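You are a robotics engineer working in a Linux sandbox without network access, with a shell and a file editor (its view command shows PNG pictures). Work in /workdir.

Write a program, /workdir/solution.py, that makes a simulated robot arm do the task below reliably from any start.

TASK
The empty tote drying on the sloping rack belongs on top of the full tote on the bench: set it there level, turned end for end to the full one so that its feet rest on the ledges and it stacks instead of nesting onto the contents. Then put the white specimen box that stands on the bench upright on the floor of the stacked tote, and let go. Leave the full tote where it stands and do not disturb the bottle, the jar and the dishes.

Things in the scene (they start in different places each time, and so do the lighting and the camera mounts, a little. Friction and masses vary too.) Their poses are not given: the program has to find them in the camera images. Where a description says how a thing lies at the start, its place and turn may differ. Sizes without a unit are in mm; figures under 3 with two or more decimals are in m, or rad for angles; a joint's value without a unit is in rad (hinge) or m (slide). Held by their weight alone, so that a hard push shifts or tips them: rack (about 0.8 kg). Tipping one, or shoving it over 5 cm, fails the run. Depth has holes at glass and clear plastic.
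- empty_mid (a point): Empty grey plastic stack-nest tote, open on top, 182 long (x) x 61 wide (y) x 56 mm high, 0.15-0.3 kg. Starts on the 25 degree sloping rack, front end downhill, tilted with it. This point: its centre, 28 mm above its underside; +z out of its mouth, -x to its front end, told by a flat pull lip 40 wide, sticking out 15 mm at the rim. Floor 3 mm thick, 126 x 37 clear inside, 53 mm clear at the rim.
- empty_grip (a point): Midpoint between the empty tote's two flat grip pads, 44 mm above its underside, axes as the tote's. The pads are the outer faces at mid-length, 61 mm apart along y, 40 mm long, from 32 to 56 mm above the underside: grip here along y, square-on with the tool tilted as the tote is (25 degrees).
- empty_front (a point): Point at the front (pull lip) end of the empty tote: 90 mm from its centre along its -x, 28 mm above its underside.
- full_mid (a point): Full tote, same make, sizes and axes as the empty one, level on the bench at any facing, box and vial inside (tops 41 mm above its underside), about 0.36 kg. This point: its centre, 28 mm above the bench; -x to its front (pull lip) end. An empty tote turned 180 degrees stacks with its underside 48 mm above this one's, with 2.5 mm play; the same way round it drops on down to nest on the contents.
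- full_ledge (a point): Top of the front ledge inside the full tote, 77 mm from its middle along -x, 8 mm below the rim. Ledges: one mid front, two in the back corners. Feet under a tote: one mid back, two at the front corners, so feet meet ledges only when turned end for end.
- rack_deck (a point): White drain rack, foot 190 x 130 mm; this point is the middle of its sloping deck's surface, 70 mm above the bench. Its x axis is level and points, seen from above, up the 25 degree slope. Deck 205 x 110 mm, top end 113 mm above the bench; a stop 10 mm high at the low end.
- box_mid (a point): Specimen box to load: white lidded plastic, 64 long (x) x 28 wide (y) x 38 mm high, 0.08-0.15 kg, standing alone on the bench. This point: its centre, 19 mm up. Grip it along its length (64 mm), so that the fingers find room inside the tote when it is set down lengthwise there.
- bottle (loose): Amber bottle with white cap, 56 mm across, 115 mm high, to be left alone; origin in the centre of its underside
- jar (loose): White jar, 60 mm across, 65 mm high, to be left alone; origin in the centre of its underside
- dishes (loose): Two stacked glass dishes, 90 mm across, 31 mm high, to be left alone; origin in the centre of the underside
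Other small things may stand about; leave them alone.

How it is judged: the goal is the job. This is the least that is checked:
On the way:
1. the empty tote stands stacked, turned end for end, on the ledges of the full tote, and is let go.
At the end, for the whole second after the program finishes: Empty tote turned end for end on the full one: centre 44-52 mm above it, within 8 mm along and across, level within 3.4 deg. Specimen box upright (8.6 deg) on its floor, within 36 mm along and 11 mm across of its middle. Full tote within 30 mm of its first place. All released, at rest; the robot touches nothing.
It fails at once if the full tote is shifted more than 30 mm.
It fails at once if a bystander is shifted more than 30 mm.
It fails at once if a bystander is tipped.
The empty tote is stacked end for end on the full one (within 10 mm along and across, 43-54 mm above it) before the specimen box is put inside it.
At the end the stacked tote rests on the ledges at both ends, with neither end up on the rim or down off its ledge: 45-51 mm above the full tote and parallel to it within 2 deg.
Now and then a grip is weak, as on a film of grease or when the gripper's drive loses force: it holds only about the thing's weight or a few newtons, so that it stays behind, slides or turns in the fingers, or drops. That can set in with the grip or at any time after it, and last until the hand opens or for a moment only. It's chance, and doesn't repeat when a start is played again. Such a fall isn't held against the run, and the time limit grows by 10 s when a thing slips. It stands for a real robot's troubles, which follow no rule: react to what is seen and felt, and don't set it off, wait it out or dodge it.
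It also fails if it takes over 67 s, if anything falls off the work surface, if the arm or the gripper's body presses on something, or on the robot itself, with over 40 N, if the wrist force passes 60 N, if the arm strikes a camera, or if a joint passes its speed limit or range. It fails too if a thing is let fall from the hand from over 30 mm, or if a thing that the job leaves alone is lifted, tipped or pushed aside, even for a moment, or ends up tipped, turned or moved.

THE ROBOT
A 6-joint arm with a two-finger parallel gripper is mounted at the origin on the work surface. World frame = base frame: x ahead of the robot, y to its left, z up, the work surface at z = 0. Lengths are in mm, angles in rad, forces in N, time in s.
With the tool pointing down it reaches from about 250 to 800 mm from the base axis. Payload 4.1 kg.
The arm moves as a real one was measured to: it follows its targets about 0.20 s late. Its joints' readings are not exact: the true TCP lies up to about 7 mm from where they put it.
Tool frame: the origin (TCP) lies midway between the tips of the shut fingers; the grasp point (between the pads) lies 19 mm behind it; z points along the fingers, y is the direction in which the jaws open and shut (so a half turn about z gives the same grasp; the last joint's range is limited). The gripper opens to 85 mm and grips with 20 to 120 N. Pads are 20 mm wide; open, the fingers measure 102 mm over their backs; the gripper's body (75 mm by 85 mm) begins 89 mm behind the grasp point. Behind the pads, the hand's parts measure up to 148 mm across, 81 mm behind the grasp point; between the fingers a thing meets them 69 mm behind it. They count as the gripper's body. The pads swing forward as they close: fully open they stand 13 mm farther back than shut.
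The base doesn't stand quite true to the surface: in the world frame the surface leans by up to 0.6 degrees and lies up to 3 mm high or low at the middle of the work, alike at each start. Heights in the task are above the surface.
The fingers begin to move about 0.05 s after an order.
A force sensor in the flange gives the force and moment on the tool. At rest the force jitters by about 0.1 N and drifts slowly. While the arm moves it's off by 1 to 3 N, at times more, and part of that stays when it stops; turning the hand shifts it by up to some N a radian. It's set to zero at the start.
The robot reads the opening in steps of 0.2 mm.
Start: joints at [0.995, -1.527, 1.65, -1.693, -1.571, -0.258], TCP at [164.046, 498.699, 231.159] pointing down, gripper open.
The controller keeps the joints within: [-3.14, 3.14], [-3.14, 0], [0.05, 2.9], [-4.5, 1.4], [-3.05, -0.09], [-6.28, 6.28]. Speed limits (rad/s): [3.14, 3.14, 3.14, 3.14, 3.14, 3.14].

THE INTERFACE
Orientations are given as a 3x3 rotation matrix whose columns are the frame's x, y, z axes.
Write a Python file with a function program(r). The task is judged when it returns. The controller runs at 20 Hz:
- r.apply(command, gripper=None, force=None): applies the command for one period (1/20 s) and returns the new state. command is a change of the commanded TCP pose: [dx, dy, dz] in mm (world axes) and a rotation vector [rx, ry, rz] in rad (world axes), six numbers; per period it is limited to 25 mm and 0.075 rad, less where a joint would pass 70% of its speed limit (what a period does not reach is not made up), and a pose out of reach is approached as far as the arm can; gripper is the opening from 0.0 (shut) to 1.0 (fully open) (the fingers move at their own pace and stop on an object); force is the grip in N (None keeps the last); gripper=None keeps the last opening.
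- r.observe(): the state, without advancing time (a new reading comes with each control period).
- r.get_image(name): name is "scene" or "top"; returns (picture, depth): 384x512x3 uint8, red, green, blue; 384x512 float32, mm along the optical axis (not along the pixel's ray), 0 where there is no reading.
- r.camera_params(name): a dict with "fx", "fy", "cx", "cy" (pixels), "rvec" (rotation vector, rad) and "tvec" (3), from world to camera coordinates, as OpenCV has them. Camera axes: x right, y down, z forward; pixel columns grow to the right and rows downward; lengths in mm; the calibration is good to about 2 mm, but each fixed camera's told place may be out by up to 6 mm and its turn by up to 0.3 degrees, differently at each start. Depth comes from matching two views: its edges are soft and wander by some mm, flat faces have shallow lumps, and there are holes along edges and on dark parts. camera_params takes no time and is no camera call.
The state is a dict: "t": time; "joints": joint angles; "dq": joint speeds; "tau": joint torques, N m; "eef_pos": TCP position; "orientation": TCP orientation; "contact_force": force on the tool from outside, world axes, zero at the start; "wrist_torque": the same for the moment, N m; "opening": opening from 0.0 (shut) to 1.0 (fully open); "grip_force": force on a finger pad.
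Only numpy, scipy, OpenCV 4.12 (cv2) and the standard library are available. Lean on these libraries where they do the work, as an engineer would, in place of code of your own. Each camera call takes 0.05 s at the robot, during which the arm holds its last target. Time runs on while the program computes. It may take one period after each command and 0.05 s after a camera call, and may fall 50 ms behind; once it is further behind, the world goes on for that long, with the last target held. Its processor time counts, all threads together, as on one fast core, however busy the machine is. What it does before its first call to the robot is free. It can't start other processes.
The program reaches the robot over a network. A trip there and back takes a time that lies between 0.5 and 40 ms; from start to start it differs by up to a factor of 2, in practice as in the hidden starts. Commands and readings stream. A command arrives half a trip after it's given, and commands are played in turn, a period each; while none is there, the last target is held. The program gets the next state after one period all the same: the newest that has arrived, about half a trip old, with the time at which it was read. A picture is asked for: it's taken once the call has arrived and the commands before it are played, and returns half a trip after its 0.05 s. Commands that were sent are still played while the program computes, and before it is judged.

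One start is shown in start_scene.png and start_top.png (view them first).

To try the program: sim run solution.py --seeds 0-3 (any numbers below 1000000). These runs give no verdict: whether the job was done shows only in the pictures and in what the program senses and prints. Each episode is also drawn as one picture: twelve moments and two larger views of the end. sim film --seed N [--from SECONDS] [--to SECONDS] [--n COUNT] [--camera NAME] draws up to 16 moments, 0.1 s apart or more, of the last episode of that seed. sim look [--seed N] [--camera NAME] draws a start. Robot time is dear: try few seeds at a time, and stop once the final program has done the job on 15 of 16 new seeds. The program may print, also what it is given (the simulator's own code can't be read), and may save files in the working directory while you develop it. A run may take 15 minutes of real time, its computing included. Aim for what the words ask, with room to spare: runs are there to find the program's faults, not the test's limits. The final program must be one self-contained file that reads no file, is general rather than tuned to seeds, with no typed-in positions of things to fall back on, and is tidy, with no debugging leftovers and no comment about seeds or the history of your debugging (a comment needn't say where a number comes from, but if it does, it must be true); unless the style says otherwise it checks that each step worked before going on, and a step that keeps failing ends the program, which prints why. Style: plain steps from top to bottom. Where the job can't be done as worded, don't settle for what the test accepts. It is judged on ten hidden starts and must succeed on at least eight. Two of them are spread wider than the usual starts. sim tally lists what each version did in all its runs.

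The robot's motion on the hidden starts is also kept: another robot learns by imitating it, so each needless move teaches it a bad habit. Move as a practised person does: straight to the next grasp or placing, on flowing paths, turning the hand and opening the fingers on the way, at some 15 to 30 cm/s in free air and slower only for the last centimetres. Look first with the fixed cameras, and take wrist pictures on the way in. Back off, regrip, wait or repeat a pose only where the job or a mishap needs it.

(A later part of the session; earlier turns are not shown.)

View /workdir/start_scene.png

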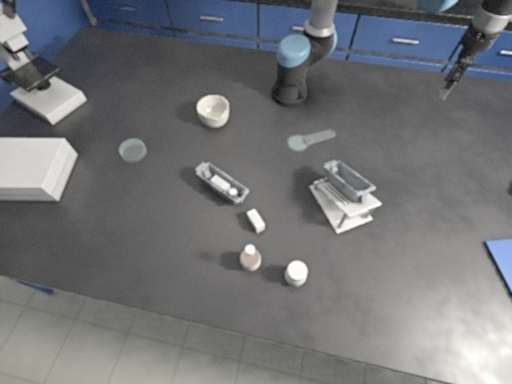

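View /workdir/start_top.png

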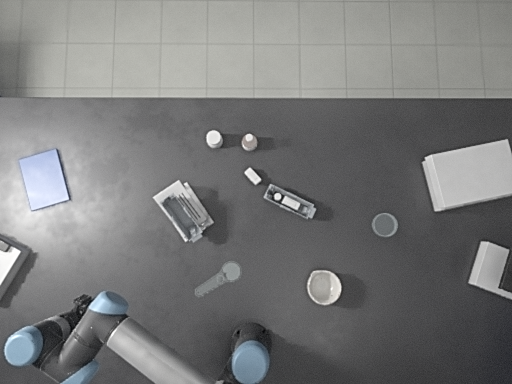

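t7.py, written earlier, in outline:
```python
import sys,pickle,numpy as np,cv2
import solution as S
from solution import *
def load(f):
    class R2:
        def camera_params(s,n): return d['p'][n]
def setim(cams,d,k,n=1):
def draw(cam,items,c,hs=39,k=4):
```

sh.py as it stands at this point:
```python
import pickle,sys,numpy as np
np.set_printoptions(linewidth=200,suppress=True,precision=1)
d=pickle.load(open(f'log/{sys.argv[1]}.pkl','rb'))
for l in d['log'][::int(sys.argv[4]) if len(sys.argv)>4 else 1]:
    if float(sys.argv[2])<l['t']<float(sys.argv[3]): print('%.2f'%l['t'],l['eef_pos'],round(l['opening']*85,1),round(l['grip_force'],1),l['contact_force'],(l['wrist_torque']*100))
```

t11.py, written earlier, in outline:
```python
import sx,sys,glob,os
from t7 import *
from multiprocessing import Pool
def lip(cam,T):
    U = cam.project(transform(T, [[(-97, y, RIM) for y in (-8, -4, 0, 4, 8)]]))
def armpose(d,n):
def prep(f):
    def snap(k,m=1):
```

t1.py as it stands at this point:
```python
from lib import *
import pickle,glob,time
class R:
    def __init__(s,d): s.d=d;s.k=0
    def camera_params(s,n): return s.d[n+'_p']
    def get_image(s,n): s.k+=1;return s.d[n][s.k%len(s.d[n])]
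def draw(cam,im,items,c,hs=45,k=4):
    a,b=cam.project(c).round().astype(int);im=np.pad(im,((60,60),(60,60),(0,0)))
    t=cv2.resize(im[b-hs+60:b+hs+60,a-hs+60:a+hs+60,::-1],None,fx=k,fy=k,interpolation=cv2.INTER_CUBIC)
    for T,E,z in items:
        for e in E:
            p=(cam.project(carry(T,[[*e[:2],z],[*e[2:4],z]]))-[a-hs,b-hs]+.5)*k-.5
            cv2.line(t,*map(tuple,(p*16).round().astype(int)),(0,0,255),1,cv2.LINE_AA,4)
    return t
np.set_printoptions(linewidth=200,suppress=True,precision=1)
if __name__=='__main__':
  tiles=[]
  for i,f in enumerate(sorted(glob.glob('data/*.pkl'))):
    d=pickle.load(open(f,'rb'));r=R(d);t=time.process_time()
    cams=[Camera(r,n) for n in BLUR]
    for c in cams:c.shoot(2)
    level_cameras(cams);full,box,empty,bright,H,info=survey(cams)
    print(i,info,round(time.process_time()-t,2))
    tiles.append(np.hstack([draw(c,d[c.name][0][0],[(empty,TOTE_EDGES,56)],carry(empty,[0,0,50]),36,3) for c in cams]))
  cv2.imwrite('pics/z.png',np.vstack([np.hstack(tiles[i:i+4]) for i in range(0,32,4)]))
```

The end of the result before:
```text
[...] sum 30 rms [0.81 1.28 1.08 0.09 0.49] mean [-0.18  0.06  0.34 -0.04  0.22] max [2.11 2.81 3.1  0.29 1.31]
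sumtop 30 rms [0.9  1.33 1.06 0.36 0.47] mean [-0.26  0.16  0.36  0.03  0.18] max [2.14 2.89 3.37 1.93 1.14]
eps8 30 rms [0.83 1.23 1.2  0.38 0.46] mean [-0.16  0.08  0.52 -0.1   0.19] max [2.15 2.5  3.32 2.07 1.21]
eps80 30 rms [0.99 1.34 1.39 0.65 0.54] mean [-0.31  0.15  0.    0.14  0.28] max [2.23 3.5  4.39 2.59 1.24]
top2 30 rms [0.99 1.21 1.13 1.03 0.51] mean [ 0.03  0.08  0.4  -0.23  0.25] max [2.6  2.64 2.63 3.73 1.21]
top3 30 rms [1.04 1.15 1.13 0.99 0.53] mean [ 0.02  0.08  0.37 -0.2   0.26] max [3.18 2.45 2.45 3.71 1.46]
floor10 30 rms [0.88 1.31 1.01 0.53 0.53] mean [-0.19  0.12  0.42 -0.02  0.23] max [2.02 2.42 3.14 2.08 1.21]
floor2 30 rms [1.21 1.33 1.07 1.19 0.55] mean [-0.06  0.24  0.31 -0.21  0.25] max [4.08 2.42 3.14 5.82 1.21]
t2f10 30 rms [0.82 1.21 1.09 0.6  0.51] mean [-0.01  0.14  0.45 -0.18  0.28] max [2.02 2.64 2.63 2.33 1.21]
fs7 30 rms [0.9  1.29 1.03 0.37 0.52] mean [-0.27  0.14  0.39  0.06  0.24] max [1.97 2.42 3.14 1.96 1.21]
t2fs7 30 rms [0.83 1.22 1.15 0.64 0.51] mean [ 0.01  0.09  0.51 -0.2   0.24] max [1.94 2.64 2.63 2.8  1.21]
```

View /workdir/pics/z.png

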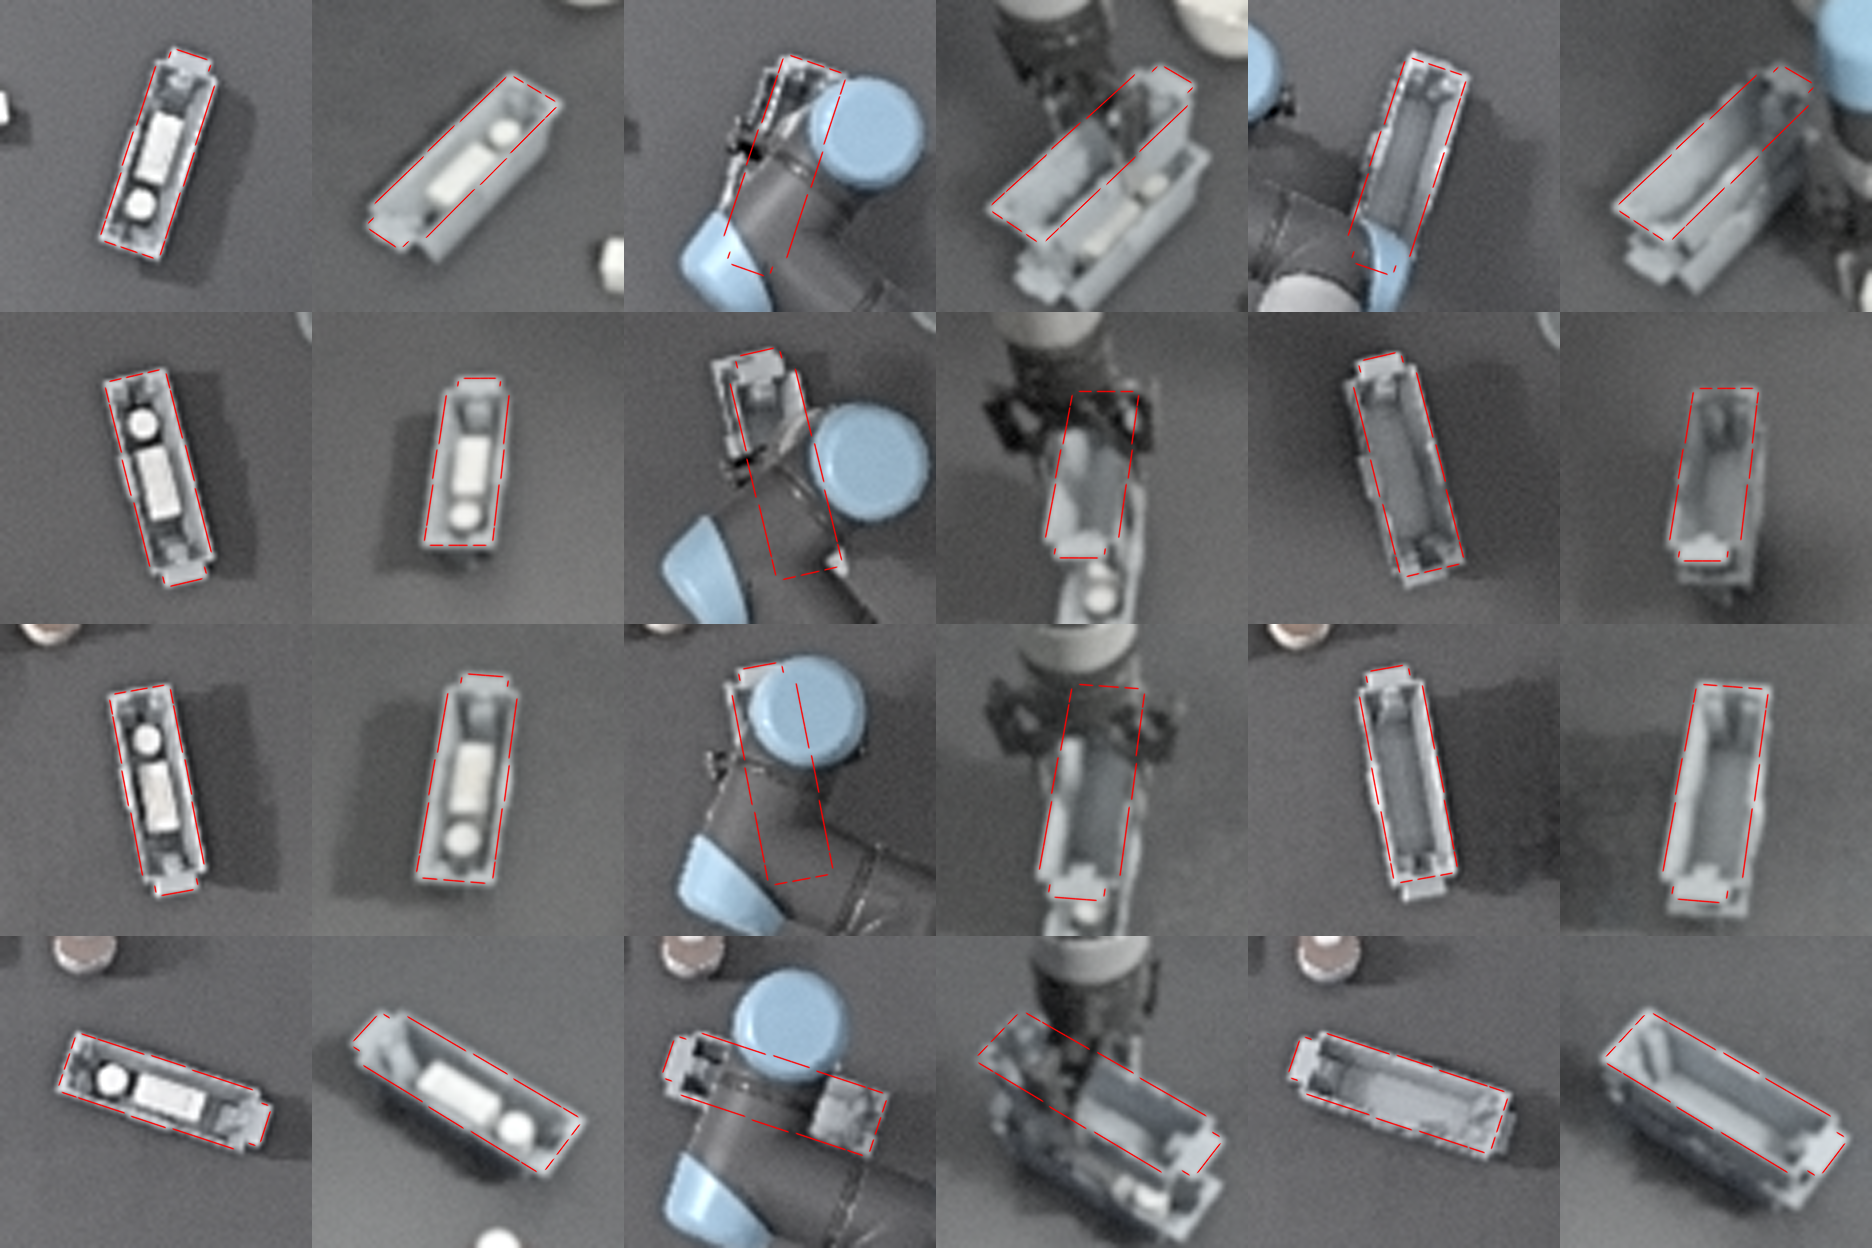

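```bash
cd /workdir; cat > t12.py <<'E'
from t7 import *
def armpose(d,n):
    l=d['log'][n-1];T=pose(l['eef_pos']);T[:3,:3]=l['orientation'];return inv(d['notes']['bench'])@T
for f in '50782 33462 26082 31457'.split():
    d,cams=load(f);full=d['notes']['full'];seat=raised(full@HALF_TURN,48);fits=d['notes']['fits']
    for k,T in((fits[-2][0],fits[-2][2]),(fits[-1][0],seat),(fits[-1][0]+2,seat)):
        setim(cams,d,k);print(f,[(fit([c],T,TOTE_EDGES,RIM,(4,4,0,0,0,0))[0][:2,3]-T[:2,3]).round(1) for c in cams])
R=[]
import glob
for f in glob.glob('log/*.pkl'):
    try:d,cams=load(f[4:-4]);k,T0,T,n=d['notes']['fits'][-1]
    except Exception: continue
    setim(cams,d,k);T2,s=fit(cams,T,TOTE_EDGES,RIM,(2,2,2,5,5,1));R.append(np.degrees(T2[:2,2]))
print(np.mean(R,0),np.std(R,0))
E
python3 t12.py; python3 sh.py 8781 8.2 9.4;python3 sh.py 6334 9.3 10.3
```

```text
50782 [array([-0.1, -0.4]), array([-0.2,  0.8])]
50782 [array([-0.4, -0.1]), array([-0.9, -0.1])]
50782 [array([-0.9,  0.4]), array([-0.9,  0.3])]
33462 [array([-0.2, -0.1]), array([-0.2, -0.1])]
33462 [array([ 0.2, -0. ]), array([-0.8, -0.5])]
33462 [array([-0.6,  0.7]), array([-0.2, -0.2])]
26082 [array([0.1, 0.1]), array([ 0.3, -0.1])]
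26082 [array([-0.6,  0.2]), array([1.1, 0.6])]
26082 [array([-0.6, -1.3]), array([ 0.9, -1.9])]
31457 [array([ 0.1, -0.5]), array([-0.6,  2.6])]
31457 [array([-0.6, -0.4]), array([-0.3,  1.7])]
31457 [array([0.2, 0. ]), array([-1.2,  0.4])]
[-0.7 -0.9] [4.2 2.8]
8.22 [430.2  84.4  72.4] 58.5 64.4 [-0.7 -4.9 -1. ] [-5.2  1.9 25.5]
8.27 [430.2  84.4  71.8] 58.5 64.4 [-0.7 -4.9 -1.5] [-5.   1.2 23.6]
8.32 [430.2  84.4  71.1] 58.5 64.4 [-1.3 -5.1 -1.4] [-3.4 -1.6 25.9]
8.37 [430.2  84.4  70.4] 58.5 64.4 [-1.3 -5.  -0.9] [-5.3  2.2 24.3]
8.42 [430.2  84.4  69.8] 58.5 64.4 [-1.  -4.6 -0.5] [-6.2  5.4 24.3]
8.47 [430.2  84.4  69.1] 58.5 64.6 [-1.4 -5.5  1.7] [-5.  11.8 26.4]
8.52 [430.5  84.4  68.8] 58.5 66.2 [-5.3 -4.7 18. ] [ 18.6 146.   27.6]
8.57 [430.9  84.4  68.7] 58.5 67.5 [-7.6 -4.7 28.7] [ 27.2 231.7  30.1]
8.62 [431.1  84.4  68.7] 58.5 67.3 [-7.4 -4.7 26.4] [ 27.5 227.7  28.2]
8.67 [431.   84.4  68.9] 58.5 65.7 [-1.2 -5.8  9.8] [13.9 21.5 29. ]
8.72 [430.6  84.4  68.8] 63.2 0.0 [-1.2 -5.7  1.3] [-5.7  7.4 27.4]
8.77 [430.5  84.4  68.8] 70.7 0.0 [-1.1 -5.3  0.9] [-4.1  4.6 26.6]
8.82 [430.4  84.4  69. ] 77.7 0.0 [-1.1 -5.3  1. ] [-4.1  3.6 26.1]
8.87 [430.4  84.4  69.1] 83.5 0.0 [-1.  -5.3  0.7] [-4.   3.6 26.2]
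8.92 [430.4  84.4  69.6] 84.9 0.0 [-1.3 -4.5  0.7] [-5.3  4.2 22.6]
8.97 [430.3  84.4  70.7] 84.9 0.0 [-0.8 -4.5 -0.3] [-2.7  0.4 23.6]
9.02 [430.3  84.3  73.3] 84.9 0.0 [-0.4 -5.5 -0.5] [-2.1 -1.9 27.4]
9.07 [430.3  84.3  77.6] 84.9 0.0 [-1.2 -5.1 -1.1] [-1.4 -1.8 25. ]
9.12 [430.5  84.   83.8] 84.9 0.0 [-0.6 -5.6 -0.9] [-0.9  2.  31.7]
9.17 [431.   83.1  91.6] 84.9 0.0 [-1.5 -4.3 -0.7] [ 3.9  1.3 23.2]
9.22 [431.7  81.1 100.1] 84.9 0.0 [-0.1 -4.3 -1.1] [ 9.9 -2.9 28.1]
9.27 [432.9  77.5 108.1] 84.9 0.0 [-0.9 -5.3  1.1] [ 9.8  3.2 27.2]
9.32 [434.4  72.  115. ] 84.9 0.0 [-0.7 -3.1  0.5] [12.4  0.8 23.7]
9.37 [436.4  64.4 120.3] 84.9 0.0 [-2.2 -3.5  0.9] [ 9.4  2.6 18.9]
9.34 [ 434.  -306.7   72.1] 58.4 64.5 [ 1.   0.3 -0.9] [ -8.8 -11.3   2.8]
9.39 [ 434.  -306.7   71.5] 58.4 64.5 [ 0.6  0.5 -1. ] [ -9.  -11.9   2.3]
9.44 [ 434.  -306.7   70.8] 58.4 64.5 [ 0.7  0.2 -1.1] [ -7.8 -11.1   3.3]
9.49 [ 434.1 -306.8   70.3] 58.4 64.9 [0.5 0.8 2.8] [-6.7 -0.4 -0.4]
9.54 [ 434.2 -306.9   69.9] 58.4 65.2 [-0.   1.6  5.9] [-6.2  3.4 -1. ]
9.59 [ 434.3 -307.    69.4] 58.4 65.5 [-0.2  2.7  8.8] [-3.9 -0.4 -1.3]
9.64 [ 434.4 -307.1   69.3] 58.4 65.7 [-0.5  2.6  9.3] [-16.1   5.9  -2.7]
9.69 [ 434.4 -307.1   69.6] 58.4 65.3 [-1.   1.4  5.8] [-31.7  26.3  -7.6]
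9.74 [ 434.2 -307.    69.8] 63.2 0.0 [ 0.1  0.8 -0.1] [-3.7 -2.  -1. ]
9.79 [ 434.2 -306.9   69.9] 70.5 0.0 [-0.3  0.1  0.2] [-2.6 -1.6  0.4]
9.84 [ 434.2 -306.9   70. ] 77.7 0.0 [-0.3 -0.2  0.2] [-4.1 -2.8 -1. ]
9.89 [ 434.2 -306.9   70.2] 83.5 0.0 [-0.5 -0.1 -0.4] [-2.6 -3.1 -0.9]
9.94 [ 434.2 -306.9   70.7] 84.9 0.0 [ 0.  -0.3 -0.5] [-2.8 -2.2 -0.5]
9.99 [ 434.1 -306.8   71.8] 84.9 0.0 [-0.7 -0.1 -0.5] [-4.4 -2.8 -0.9]
10.04 [ 434.1 -306.8   74.3] 84.9 0.0 [ 0.1  0.3 -0.9] [-5.6 -1.  -1. ]
10.09 [ 434.2 -306.8   78.6] 84.9 0.0 [ 0.6  0.7 -0.9] [-6.  -0.5  0.3]
10.14 [ 434.4 -306.6   84.8] 84.9 0.0 [-0.7  0.7 -1.4] [-9.4 -1.9 -1.3]
10.19 [ 434.9 -305.8   92.4] 84.9 0.0 [-1.2 -0.1 -0.9] [-11.9  -1.1  -0.2]
10.24 [ 435.9 -303.9  100.6] 84.9 0.0 [-0.8 -0.3 -0.1] [-15.5   1.1  -0.1]
10.29 [ 437.6 -300.3  108.4] 84.9 0.0 [-0.6 -0.4  0.1] [-18.9   3.   -0.1]
```

```bash
cd /workdir; cat > t13.py <<'E'
from t11 import *
import t11
sm=lambda r,c:(r(.5,c.b)+r(0,0))/2
V.clear();V.update(a=dict(top=2,floor=10,eps=10),b=dict(top=2,floor=10,eps=10,mode=sm),c=dict(top=1.5,floor=10,eps=10,fs=5,mode=sm),d=dict(top=1.5,floor=10,eps=10,fs=5),e=dict(top=1,floor=10,eps=10,fs=5,mode=sm),f=dict(top=1,floor=10,eps=10,fs=5))
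def pitch(kw):
    P_.update(P0);P_.update(V[kw]);out=[]
    for x in D:
        f=x[0];d,cams=load(f);setim(cams,d,0,2)
        for c in cams:c.b=lip(c,x[1])
        k,T0,T,n=[q for q in d['notes']['fits'] if abs(q[1][2,0])<.1][0];setim(cams,d,k)
        sq=fit_empty(cams,T0,(16,14,16,0,0,0),(5,3,5,0,0,0),(2,2,2,0,0,.8));tu=fit_empty(cams,sq[0],(8,3,8,0,12,0),(3,2,3,0,4,0))
        out.append([*six(inv(T0)@sq[0])[[0,2]],sq[1],six(inv(T0)@tu[0])[4],10*(tu[1]-sq[1])])
    return np.array(out)
with Pool(4) as p:
    for k,E in zip(V,p.map(ev,V)):
        e=E[:,1:6];print(k,len(E),'rms',np.sqrt((e**2).mean(0)).round(2).tolist(),'max',abs(e).max(0))
    R=p.map(pitch,'dcfe')
    for i,x in enumerate(D): print(x[0].rjust(5),*[r[i] for r in R])
E
OPENBLAS_NUM_THREADS=1 python3 t13.py
```

```text
a 30 rms [0.85, 1.13, 1.06, 0.68, 0.47] max [2.1 2.4 2.7 2.6 1.1]
b 30 rms [0.8, 1.19, 0.9, 0.75, 0.44] max [2.1 2.2 1.9 2.6 1.2]
c 30 rms [0.85, 1.22, 0.97, 0.79, 0.47] max [2.1 2.4 2.2 2.7 1.3]
d 30 rms [0.72, 1.08, 1.06, 0.33, 0.46] max [1.7 2.2 2.9 1.7 1.1]
e 30 rms [0.77, 1.28, 1.07, 0.64, 0.47] max [2.1 2.7 3.  3.  1.2]
f 30 rms [0.92, 1.26, 1.2, 0.53, 0.49] max [1.8 2.8 3.4 2.2 1.1]
12302 [ 3.7 -4.9  4.1 -0.6  0.8] [ 3.6 -5.1  3.9 -0.7  0.3] [ 3.6 -4.6  3.7 -0.6  0.4] [ 3.6 -5.1  3.6 -0.6  0.5]
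15173 [ 0.3 -3.6  4.6 -0.4  0.5] [ 0.2 -3.6  4.2 -1.   0.3] [ 0.3 -3.4  4.  -0.9  0.3] [-0.2 -3.8  3.7 -0.8  0.2]
15518 [ 4.  -8.7  4.1  0.3  0.1] [ 3.9 -7.6  3.6 -0.1  0.8] [ 4.  -8.3  3.4  0.3  0.3] [ 4.  -8.1  2.9 -0.3  0.6]
15758 [17.9 -7.7  4.4 -1.3 -0.8] [17.9 -7.8  4.3 -1.1 -0.1] [17.8 -8.1  3.8 -1.4  0.7] [17.7 -8.   3.8 -1.3  1.2]
16878 [ 4.4 -1.5  5.3  0.2 -0.8] [ 4.5 -1.7  5.3 -0.  -0.3] [ 4.5 -1.5  4.9 -0.  -0.5] [ 4.3 -1.7  4.8 -0.  -0.1]
16965 [-0.3 -2.3  4.7  0.4  0.4] [-0.6 -2.5  4.2  0.6 -0.2] [-0.4 -2.3  4.6  0.8  0.2] [-0.5 -2.4  4.1  0.5 -0.2]
17111 [16.5  9.6  4.2  1.7  2.3] [16.9  9.7  4.   1.7  2.3] [16.6  9.3  3.7  1.8  2.3] [16.7  9.5  3.4  1.6  2.5]
18540 [-2.2 -6.5  4.9 -1.5 -0.1] [-2.3 -6.6  4.4 -1.2  0.3] [-2.1 -6.8  4.2 -1.6  1.1] [-2.4 -6.6  3.8 -1.1  0.7]
19423 [-0.7 -9.7  5.   0.   0. ] [ -0.6 -10.    4.8   0.    0.2] [-0.7 -9.8  4.3 -0.1  0. ] [-0.7 -9.9  4.2 -0.   0.1]
23665 [ 5.3 -6.8  5.4 -2.4  2.6] [ 5.3 -7.3  5.2 -2.3  2.4] [ 5.2 -7.3  4.6 -2.4  2.9] [ 5.2 -7.3  4.3 -2.3  2.9]
23708 [ 1.3 -2.2  3.4  3.1  0.4] [ 0.9 -1.7  3.1  3.2  0.7] [0.4 0.9 3.  0.4 0.8] [ 0.4  1.   2.7 -1.   1.1]
26082 [13.5 -8.6  4.8 -2.3  1.1] [13.4 -8.5  4.4 -2.7  3.8] [13.4 -8.2  4.3 -2.6  1.1] [13.7 -6.6  3.9 -2.8  3.2]
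29676 [ 2.2 -3.   5.2 -0.2 -0.8] [ 2.4 -3.   5.2  0.2 -0.3] [ 2.2 -2.8  4.8 -0.2 -0.9] [ 2.6 -2.8  4.7 -0.   0.3]
31236 [ 4.  -2.2  3.7 -0.8  0.5] [ 4.2 -2.1  2.7 -0.4  0.2] [ 4.  -1.8  3.2 -0.3  0.4] [ 4.1 -1.9  2.4 -0.2  0.1]
31457 [-5.3 -6.4  3.7 -0.   0.8] [ -6.3 -10.    3.7   0.5  -0.1] [-5.5 -6.6  3.5  0.2 -0.3] [-6.1 -9.1  3.4  0.5  0.1]
33462 [ 7.7 -0.5  4.  -0.6  1.2] [ 7.7 -0.5  3.3 -0.7  0.3] [ 7.7 -0.9  3.3 -0.6  0.6] [ 7.7 -0.3  2.6 -0.8  0.8]
35634 [-3.1 -6.8  4.7 -2.   2.1] [-2.8 -7.2  4.6  0.3  0.1] [-2.9 -7.1  4.2 -2.1  1.3] [-2.7 -7.   4.  -1.3  0.6]
35990 [1.6 1.1 4.6 0.1 0.5] [ 1.6  0.9  4.2 -0.1  0.3] [ 1.8  1.3  3.9  0.  -0.1] [ 1.5  0.5  3.5 -0.1  0.3]
37771 [-2.1 -3.9  4.8 -1.2  0.1] [-2.1 -4.2  4.5 -1.1 -0.2] [-2.  -4.4  4.1 -0.7  0.4] [-2.1 -4.   3.8 -0.6 -0.2]
38214 [-1.9 -5.4  4.9  0.8  0.3] [-1.9 -5.3  4.9  0.6  0.2] [-1.9 -5.4  4.9  0.8  0.3] [-1.9 -5.3  4.9  0.6  0.2]
39962 [ 6.4 -7.1  4.4 -2.   1.3] [ 6.4 -7.4  4.3 -2.2  1.4] [ 6.4 -6.9  3.6 -2.8  0.4] [ 6.3 -7.6  3.5 -2.   0.9]
42463 [12.5 -3.8  4.1 -2.9  1.8] [12.6 -3.7  3.7 -2.9  1.5] [12.5 -3.5  3.5 -2.5  1. ] [12.6 -3.6  3.1 -2.7  0.9]
44657 [ 1.2 -0.2  4.6  1.8  2.8] [ 1.2 -0.1  4.5  1.8  2.8] [1.2 0.7 3.6 1.7 2.2] [1.2 1.4 3.5 1.5 1.8]
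45673 [ 6.4 -0.3  3.8 -0.4  0.2] [ 6.5 -0.6  3.5 -0.5  0.2] [ 6.5 -0.2  3.1 -0.8  0. ] [ 6.5 -0.8  2.9 -1.7 -0.3]
50782 [ 1.  -5.5  4.3 -1.1  0.7] [ 1.  -4.6  3.6 -1.   0.7] [ 1.  -5.1  3.5 -1.   0.6] [ 1.4 -4.5  2.9 -0.9  1.1]
51452 [ 0.1 -2.1  4.2  0.3  0.2] [ 0.4 -2.4  4.   0.4  0.1] [-0.1 -2.1  3.5  0.3  0.1] [ 0.2 -2.2  3.2  0.3  0.2]
 6260 [ 1.9 -4.5  4.4 -0.8  0.6] [ 1.8 -4.4  3.5 -0.7  0.5] [ 1.8 -4.5  3.6 -0.7  0.6] [ 1.8 -4.4  2.9 -0.6  0.2]
 6334 [ 9.  -3.2  3.7  0.5 -1.4] [ 9.  -2.9  3.2 -0.1 -0.1] [ 9.1 -3.   3.   0.5  0.3] [ 8.9 -2.7  2.7 -0.   0.2]
68451 [ 5.  -1.8  4.7 -1.   1. ] [ 5.1 -2.   4.4 -1.   0.4] [ 5.2 -2.3  3.9 -1.   0.7] [ 5.1 -2.4  3.7 -1.   0.8]
 8781 [ 0.8 -1.3  3.4  0.6  1.2] [ 0.9 -1.3  3.1  0.6  1.2] [ 1.3 -0.4  3.2  0.3  0.2] [ 0.4 -2.8  2.9  0.6 -0.5]
```

```bash
cd /workdir; cat > t14.py <<'E'
from t7 import *
d,cams=load('17111');setim(cams,d,0,2);H,g=height_map(cams);R,s=find_racked_tote(cams,H);print(R,s)
r1=[draw(c,[(R,TOTE_EDGES,56)],transform(R,[0,0,50]),39,6) for c in cams]
k,T0,T,n=d['notes']['fits'][0];setim(cams,d,k)
r2=[draw(c,[(T,TOTE_EDGES,56)],transform(T,[0,0,50]),39,6) for c in cams]
for dx in(0,6,12):
  for dz in(-8,0,8):
    F=fit_empty(cams,T0@pose((14+dx,-3,dz)),(6,6,6,0,0,0),(3,3,3,0,0,0));F2=fit_empty(cams,F[0],(6,3,6,0,10,0),(3,3,3,0,4,0));print(six(inv(T0)@F[0]),round(F[1],2),six(inv(T0)@F2[0]),round(F2[1],2))
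setim(cams,d,k+2);r3=[draw(c,[],transform(T,[0,0,30]),39,6) for c in cams]
r4=[draw(c,[],transform(T,[0,0,30]),39,6) for c in cams if setim(cams,d,k) or 1]
cv2.imwrite('pics/z.png',np.vstack([np.hstack(r1+r2),np.hstack(r3+r4)]))
E
python3 t14.py; python3 sh.py 17111 2.5 9.9 3
```

View /workdir/pics/z.png

```text
[[  0.8  -0.4  -0.4 548. ]
 [  0.4   0.9  -0.2 391.1]
 [  0.4   0.    0.9  57.7]
 [  0.    0.    0.    1. ]] 2.320576811808137
[15.7  0.8 -8.7 -0.   0.  -0. ] 1.73 [ 9.8 -2.3  0.7  0.   6.3 -0. ] 2.5
[16.7 -2.7  9.  -0.   0.  -0. ] 2.8 [15.  -3.1  9.6 -0.   1.5 -0. ] 2.97
[16.8 -3.   9.8 -0.   0.  -0. ] 2.81 [14.6 -3.1  9.1  0.   1.9 -0. ] 2.97
[15.9  0.3 -9.2 -0.   0.  -0. ] 1.83 [ 9.1 -2.5  0.3  0.   6.8 -0. ] 2.57
[16.8 -2.7  9.  -0.   0.  -0. ] 2.8 [14.6 -2.9  9.1  0.   1.9 -0. ] 2.97
[16.9 -2.9  9.8 -0.   0.  -0. ] 2.81 [14.7 -3.2  9.3  0.   1.7 -0. ] 2.98
[25.6 -1.3  1.  -0.   0.  -0. ] 2.27 [15.3 -3.2  9.5  0.   1.4 -0. ] 3.06
[20.3 -3.2  8.1 -0.   0.  -0. ] 2.67 [14.7 -3.3  9.4  0.   1.7 -0. ] 2.95
[17.1 -3.3  9.2 -0.   0.  -0. ] 2.84 [14.4 -3.4  9.4  0.   1.8 -0. ] 2.96
2.56 [516.6 379.5 124. ] 83.0 0.0 [-3.5 -1.5 -1.1] [-29.2  44.5  -9.9]
2.71 [524.8 381.  110. ] 83.0 0.0 [-4.1 -1.7 -0.7] [-24.7  48.1  -9.1]
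2.86 [529.9 382.9  99.1] 83.0 0.0 [-3.5 -1.5 -1.5] [-24.8  50.8  -8.5]
3.01 [534.1 384.8  89.3] 83.0 0.0 [-3.5 -1.7 -1.2] [-23.3  49.9  -8.1]
3.16 [537.5 386.3  81. ] 83.0 0.0 [-3.4 -1.4 -1.2] [-23.5  50.9  -7.4]
3.31 [539.4 387.2  76.6] 83.0 0.0 [-3.6 -1.9 -0.2] [-25.3  50.6  -8.5]
3.46 [540.  387.5  75.2] 79.1 0.0 [-3.9 -1.9 -0.8] [-22.9  49.2  -9.3]
3.61 [540.1 387.6  74.9] 65.7 0.0 [-3.9 -1.7 -0.3] [-23.5  49.4 -10. ]
3.76 [540.4 387.8  75.5] 58.9 64.8 [-5.  -2.2  4. ] [-9.6 31.9 -8.9]
3.91 [540.4 387.8  75.4] 58.9 64.8 [-5.1 -2.3  4.3] [-11.8  35.   -8.5]
4.06 [540.2 387.6  75.7] 58.9 64.5 [-1.7  0.  -2. ] [ 4.7  0.8 -9.2]
4.21 [537.8 386.4  79.6] 58.9 64.5 [-3.6 -1.1 -4. ] [-34.7  74.7  -8.8]
4.36 [532.3 383.8  93.1] 58.9 64.5 [-4.6 -1.9 -3. ] [-33.3  74.1  -9.3]
4.51 [525.3 380.3 116.2] 58.9 64.5 [-4.6 -0.7 -4.1] [-29.7  76.6  -7.9]
4.66 [520.3 371.6 142.8] 58.9 64.5 [-3.7 -0.1 -2.1] [-17.1  69.5  -1.4]
4.81 [515.  347.4 158.6] 58.9 64.5 [-1.5 -0.4 -2.9] [-19.4  66.6  -1.3]
4.96 [508.5 310.9 163.2] 58.9 64.5 [-2.1  0.6 -2.1] [-27.8  58.5  -3.5]
5.11 [501.3 270.6 164.3] 58.9 64.5 [-0.5 -0.4 -3.6] [-27.5  52.8  -0.9]
5.26 [493.9 229.6 164.3] 58.9 64.5 [-0.4 -0.2 -1.6] [-22.   43.4   0.2]
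5.41 [486.5 188.3 164.3] 58.9 64.5 [-0.7  1.1 -1.4] [-23.6  38.1   1.7]
5.56 [479.  147.  164.2] 58.9 64.6 [ 2.5  0.2 -2.5] [-19.2  29.    0.7]
5.71 [471.5 105.8 164.1] 58.9 64.6 [ 2.2  1.8 -1.7] [-17.6  15.9   2. ]
5.86 [464.   64.6 164.1] 58.9 64.6 [ 0.3  1.8 -1.1] [-15.    4.9   2. ]
6.01 [456.5  23.3 164.1] 58.9 64.6 [ 1.4  3.9 -2.3] [-18.2   0.4   3.4]
6.16 [449.  -18.  164.1] 58.9 64.6 [ 1.2  6.  -2.8] [-23.5   1.3   1.9]
6.31 [441.5 -59.2 164.1] 58.9 64.6 [ 0.   6.1 -1. ] [-25.1  -2.8   2.1]
6.46 [ 434.  -100.4  164. ] 58.9 64.6 [ 1.1  6.5 -0.3] [-24.3  -0.2  -2.4]
6.61 [ 426.6 -141.6  163.9] 58.9 64.6 [ 0.8  6.9 -1.7] [-29.4  -5.9  -2. ]
6.76 [ 419.1 -182.8  163.8] 58.9 64.6 [-1.4  8.2 -2.1] [-31.4  -6.1  -5.9]
6.91 [ 411.8 -223.2  163.3] 58.9 64.6 [-2.1  6.8 -0.7] [-40.8 -10.   -5. ]
7.06 [ 405.8 -253.9  157.4] 58.9 64.6 [-2.7  7.4 -1.8] [-51.7  -8.5  -6.9]
7.21 [ 402.9 -267.5  142.1] 58.9 64.6 [-3.3  7.7 -0.6] [-40.6 -10.6  -9.2]
7.36 [ 402.  -271.1  122.2] 58.9 64.6 [-2.9  8.2 -2.2] [-36.  -13.5  -9.4]
7.51 [ 401.6 -271.7  106.9] 58.9 64.6 [-2.5  8.5 -3.2] [-33.6 -12.6  -9.3]
7.66 [ 401.4 -271.8  100.7] 58.9 64.6 [-3.3  8.6 -1.5] [-31.9 -13.8  -8.5]
7.81 [ 401.4 -271.9   99. ] 58.9 64.6 [-2.6  8.6 -1.7] [-33.3 -12.3  -9.3]
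8.08 [ 401.5 -271.9   98.5] 58.9 64.6 [-2.4  8.7 -1.3] [-32.2 -10.5 -10.4]
8.23 [ 402.6 -272.    96.8] 58.9 64.6 [-2.4  8.3 -1.4] [-31.9  -9.  -10.5]
8.38 [ 406.  -272.    91.4] 58.9 64.6 [-4.1  8.8 -1.9] [-32.8 -16.8  -7.6]
8.53 [ 410.7 -272.    83.6] 58.9 64.6 [-3.2  8.8 -1.8] [-32.6 -19.4  -8.1]
8.68 [ 414.4 -272.    76.2] 58.9 64.6 [-2.3  8.5 -1.5] [-30.4 -20.4  -9.6]
8.83 [ 416.  -271.9   70.9] 58.9 64.6 [-3.   8.9 -2. ] [-31.1 -22.6  -7.1]
8.98 [ 416.4 -271.9   67.5] 58.9 64.6 [-2.1  8.4 -1.3] [-29.6 -17.  -10.4]
9.13 [ 416.5 -271.9   65.1] 58.9 64.6 [-2.3  8.6 -1.3] [-30.1 -18.9  -9.4]
9.28 [ 416.5 -271.9   63.1] 58.9 64.6 [-2.7  8.9 -1.8] [-32.4 -20.8  -9.3]
9.43 [ 416.6 -272.    61.3] 58.9 65.1 [-1.7  9.2  2.2] [-21.  -12.8 -11.8]
9.58 [ 416.8 -272.1   60. ] 58.9 65.7 [-0.1 10.2  5.8] [-11.5 -12.7 -18. ]
9.73 [ 416.6 -272.    60.7] 70.9 0.0 [-3.   8.8  0.4] [-32.2 -15.2  -9.7]
9.88 [ 416.6 -272.    61.5] 84.9 0.0 [-2.9  8.5 -0.2] [-31.3 -17.   -8.8]
```

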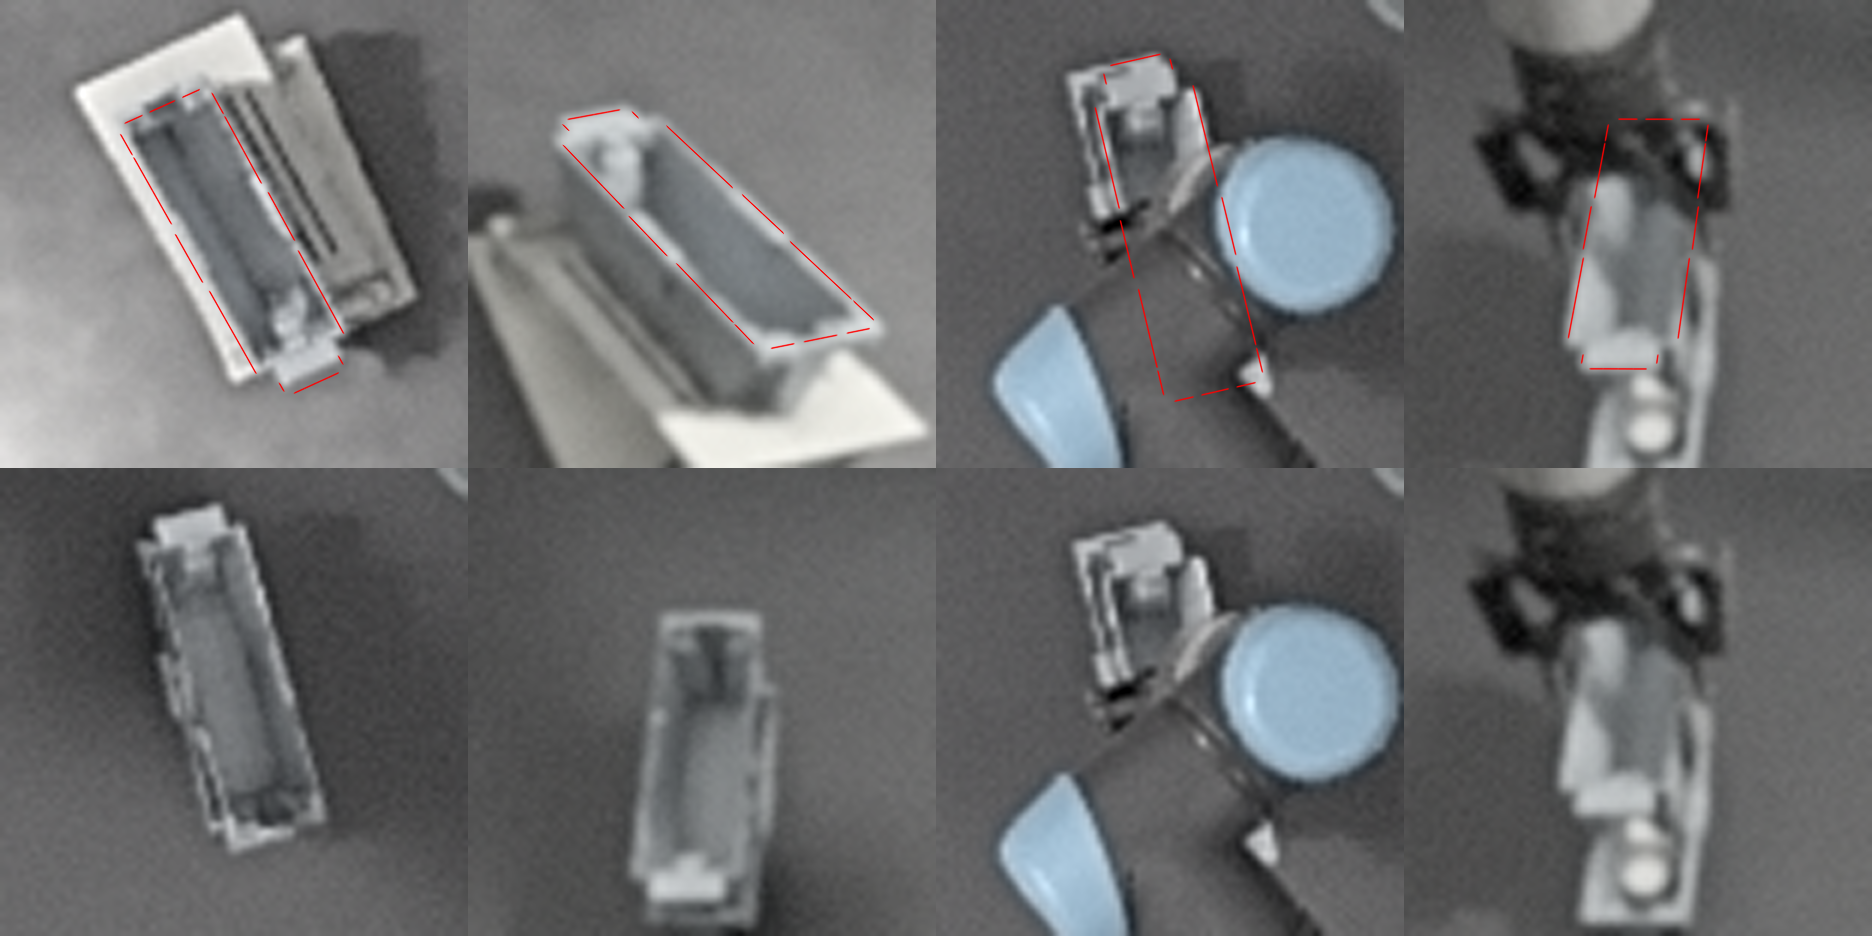

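```bash
cd /workdir; cat > t15.py <<'E'
from t7 import *
import glob
from t1 import R
S_=[]
def on_deck(T): return pose(T[:3, 3], (0, 0, yaw(T))) @ pose(rotvec=(0, -SLOPE, 0))
def one(cams,name):
    H,g=height_map(cams);T,s=find_racked_tote(cams,H);out=[T[2,3],s]
    for c in cams:
        U=T
        for it in range(3):
            if c.name=='top':
                U,s=fit([c],U,TOTE_EDGES,RIM,(12,6,0,0,0,3) if it==0 else (4,4,0,0,0,2))
            else: U,s=fit([c],U,TOTE_EDGES,RIM,(8,6,0,0,0,3) if it==0 else (4,4,0,0,0,2))
            P=transform(inv(U),c.cloud());m=(abs(P[:,1])>38)&(abs(P[:,1])<48)&(abs(P[:,0])<70)|(abs(P[:,1])<10)&(abs(P[:,0])<45);m&=abs(P[:,2])<18
            m&=(P[:,1]*transform(inv(U),c.origin)[1]>0)|(abs(P[:,1])<10)
            dz=np.median(P[m,2]-3*(abs(P[m,1])<10)) if m.sum()>10 else 0
            ray=c.origin-transform(U,[0,0,56]);U=on_deck(pose(ray*dz/(ray@U[:3,2]))@U)
        out+=[U[2,3],s];
        if c.name=='top':U0=U
    out+=list((U[:2,3]-U0[:2,3]))
    S_.append(out)
    if abs(out[0]-out[2])>6: print(name,np.array(out))
for f in sorted(glob.glob('data/*.pkl'))[:40]:
    r=R(pickle.load(open(f,'rb')));cams=[Camera(r,n) for n in BLUR];look(cams,2);level_cameras(cams);find_full_tote(cams,height_map(cams)[0]);one(cams,f)
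for f in glob.glob('log/*.pkl'):
    try:d,cams=load(f[4:-4])
    except Exception: continue
    setim(cams,d,0,2);one(cams,f)
print(np.mean(S_,0),np.std(S_,0),np.min(S_,0),np.max(S_,0),np.corrcoef(np.array(S_)[:,[0,2,4]].T),sep='\n')
E
OPENBLAS_NUM_THREADS=1 python3 t15.py
```

```text
data/1799214010603164548.pkl [78.7  2.5 70.3  2.6 68.8  3.  -5.3  3.4]
data/1799214922040232893.pkl [62.9  2.5 69.4  2.7 69.   3.   1.1 -4.8]
log/18540.pkl [75.8  2.9 69.5  2.6 67.7  3.  -7.5 -0.5]
log/17111.pkl [57.7  2.3 72.7  2.6 67.   3.2 -0.5 -5.5]
log/31457.pkl [78.3  2.6 70.9  2.6 69.4  3.1 -5.8  3. ]
[71.   2.6 70.3  2.5 68.5  2.9 -2.1  0.1]
[3.3 0.3 1.2 0.3 2.8 0.3 3.1 2.8]
[57.7  1.7 67.6  1.8 63.4  1.7 -7.6 -5.5]
[78.7  3.2 72.9  3.2 86.6  3.4  8.2  8.3]
[[1.  0.1 0.1]
 [0.1 1.  0.1]
 [0.1 0.1 1. ]]
```

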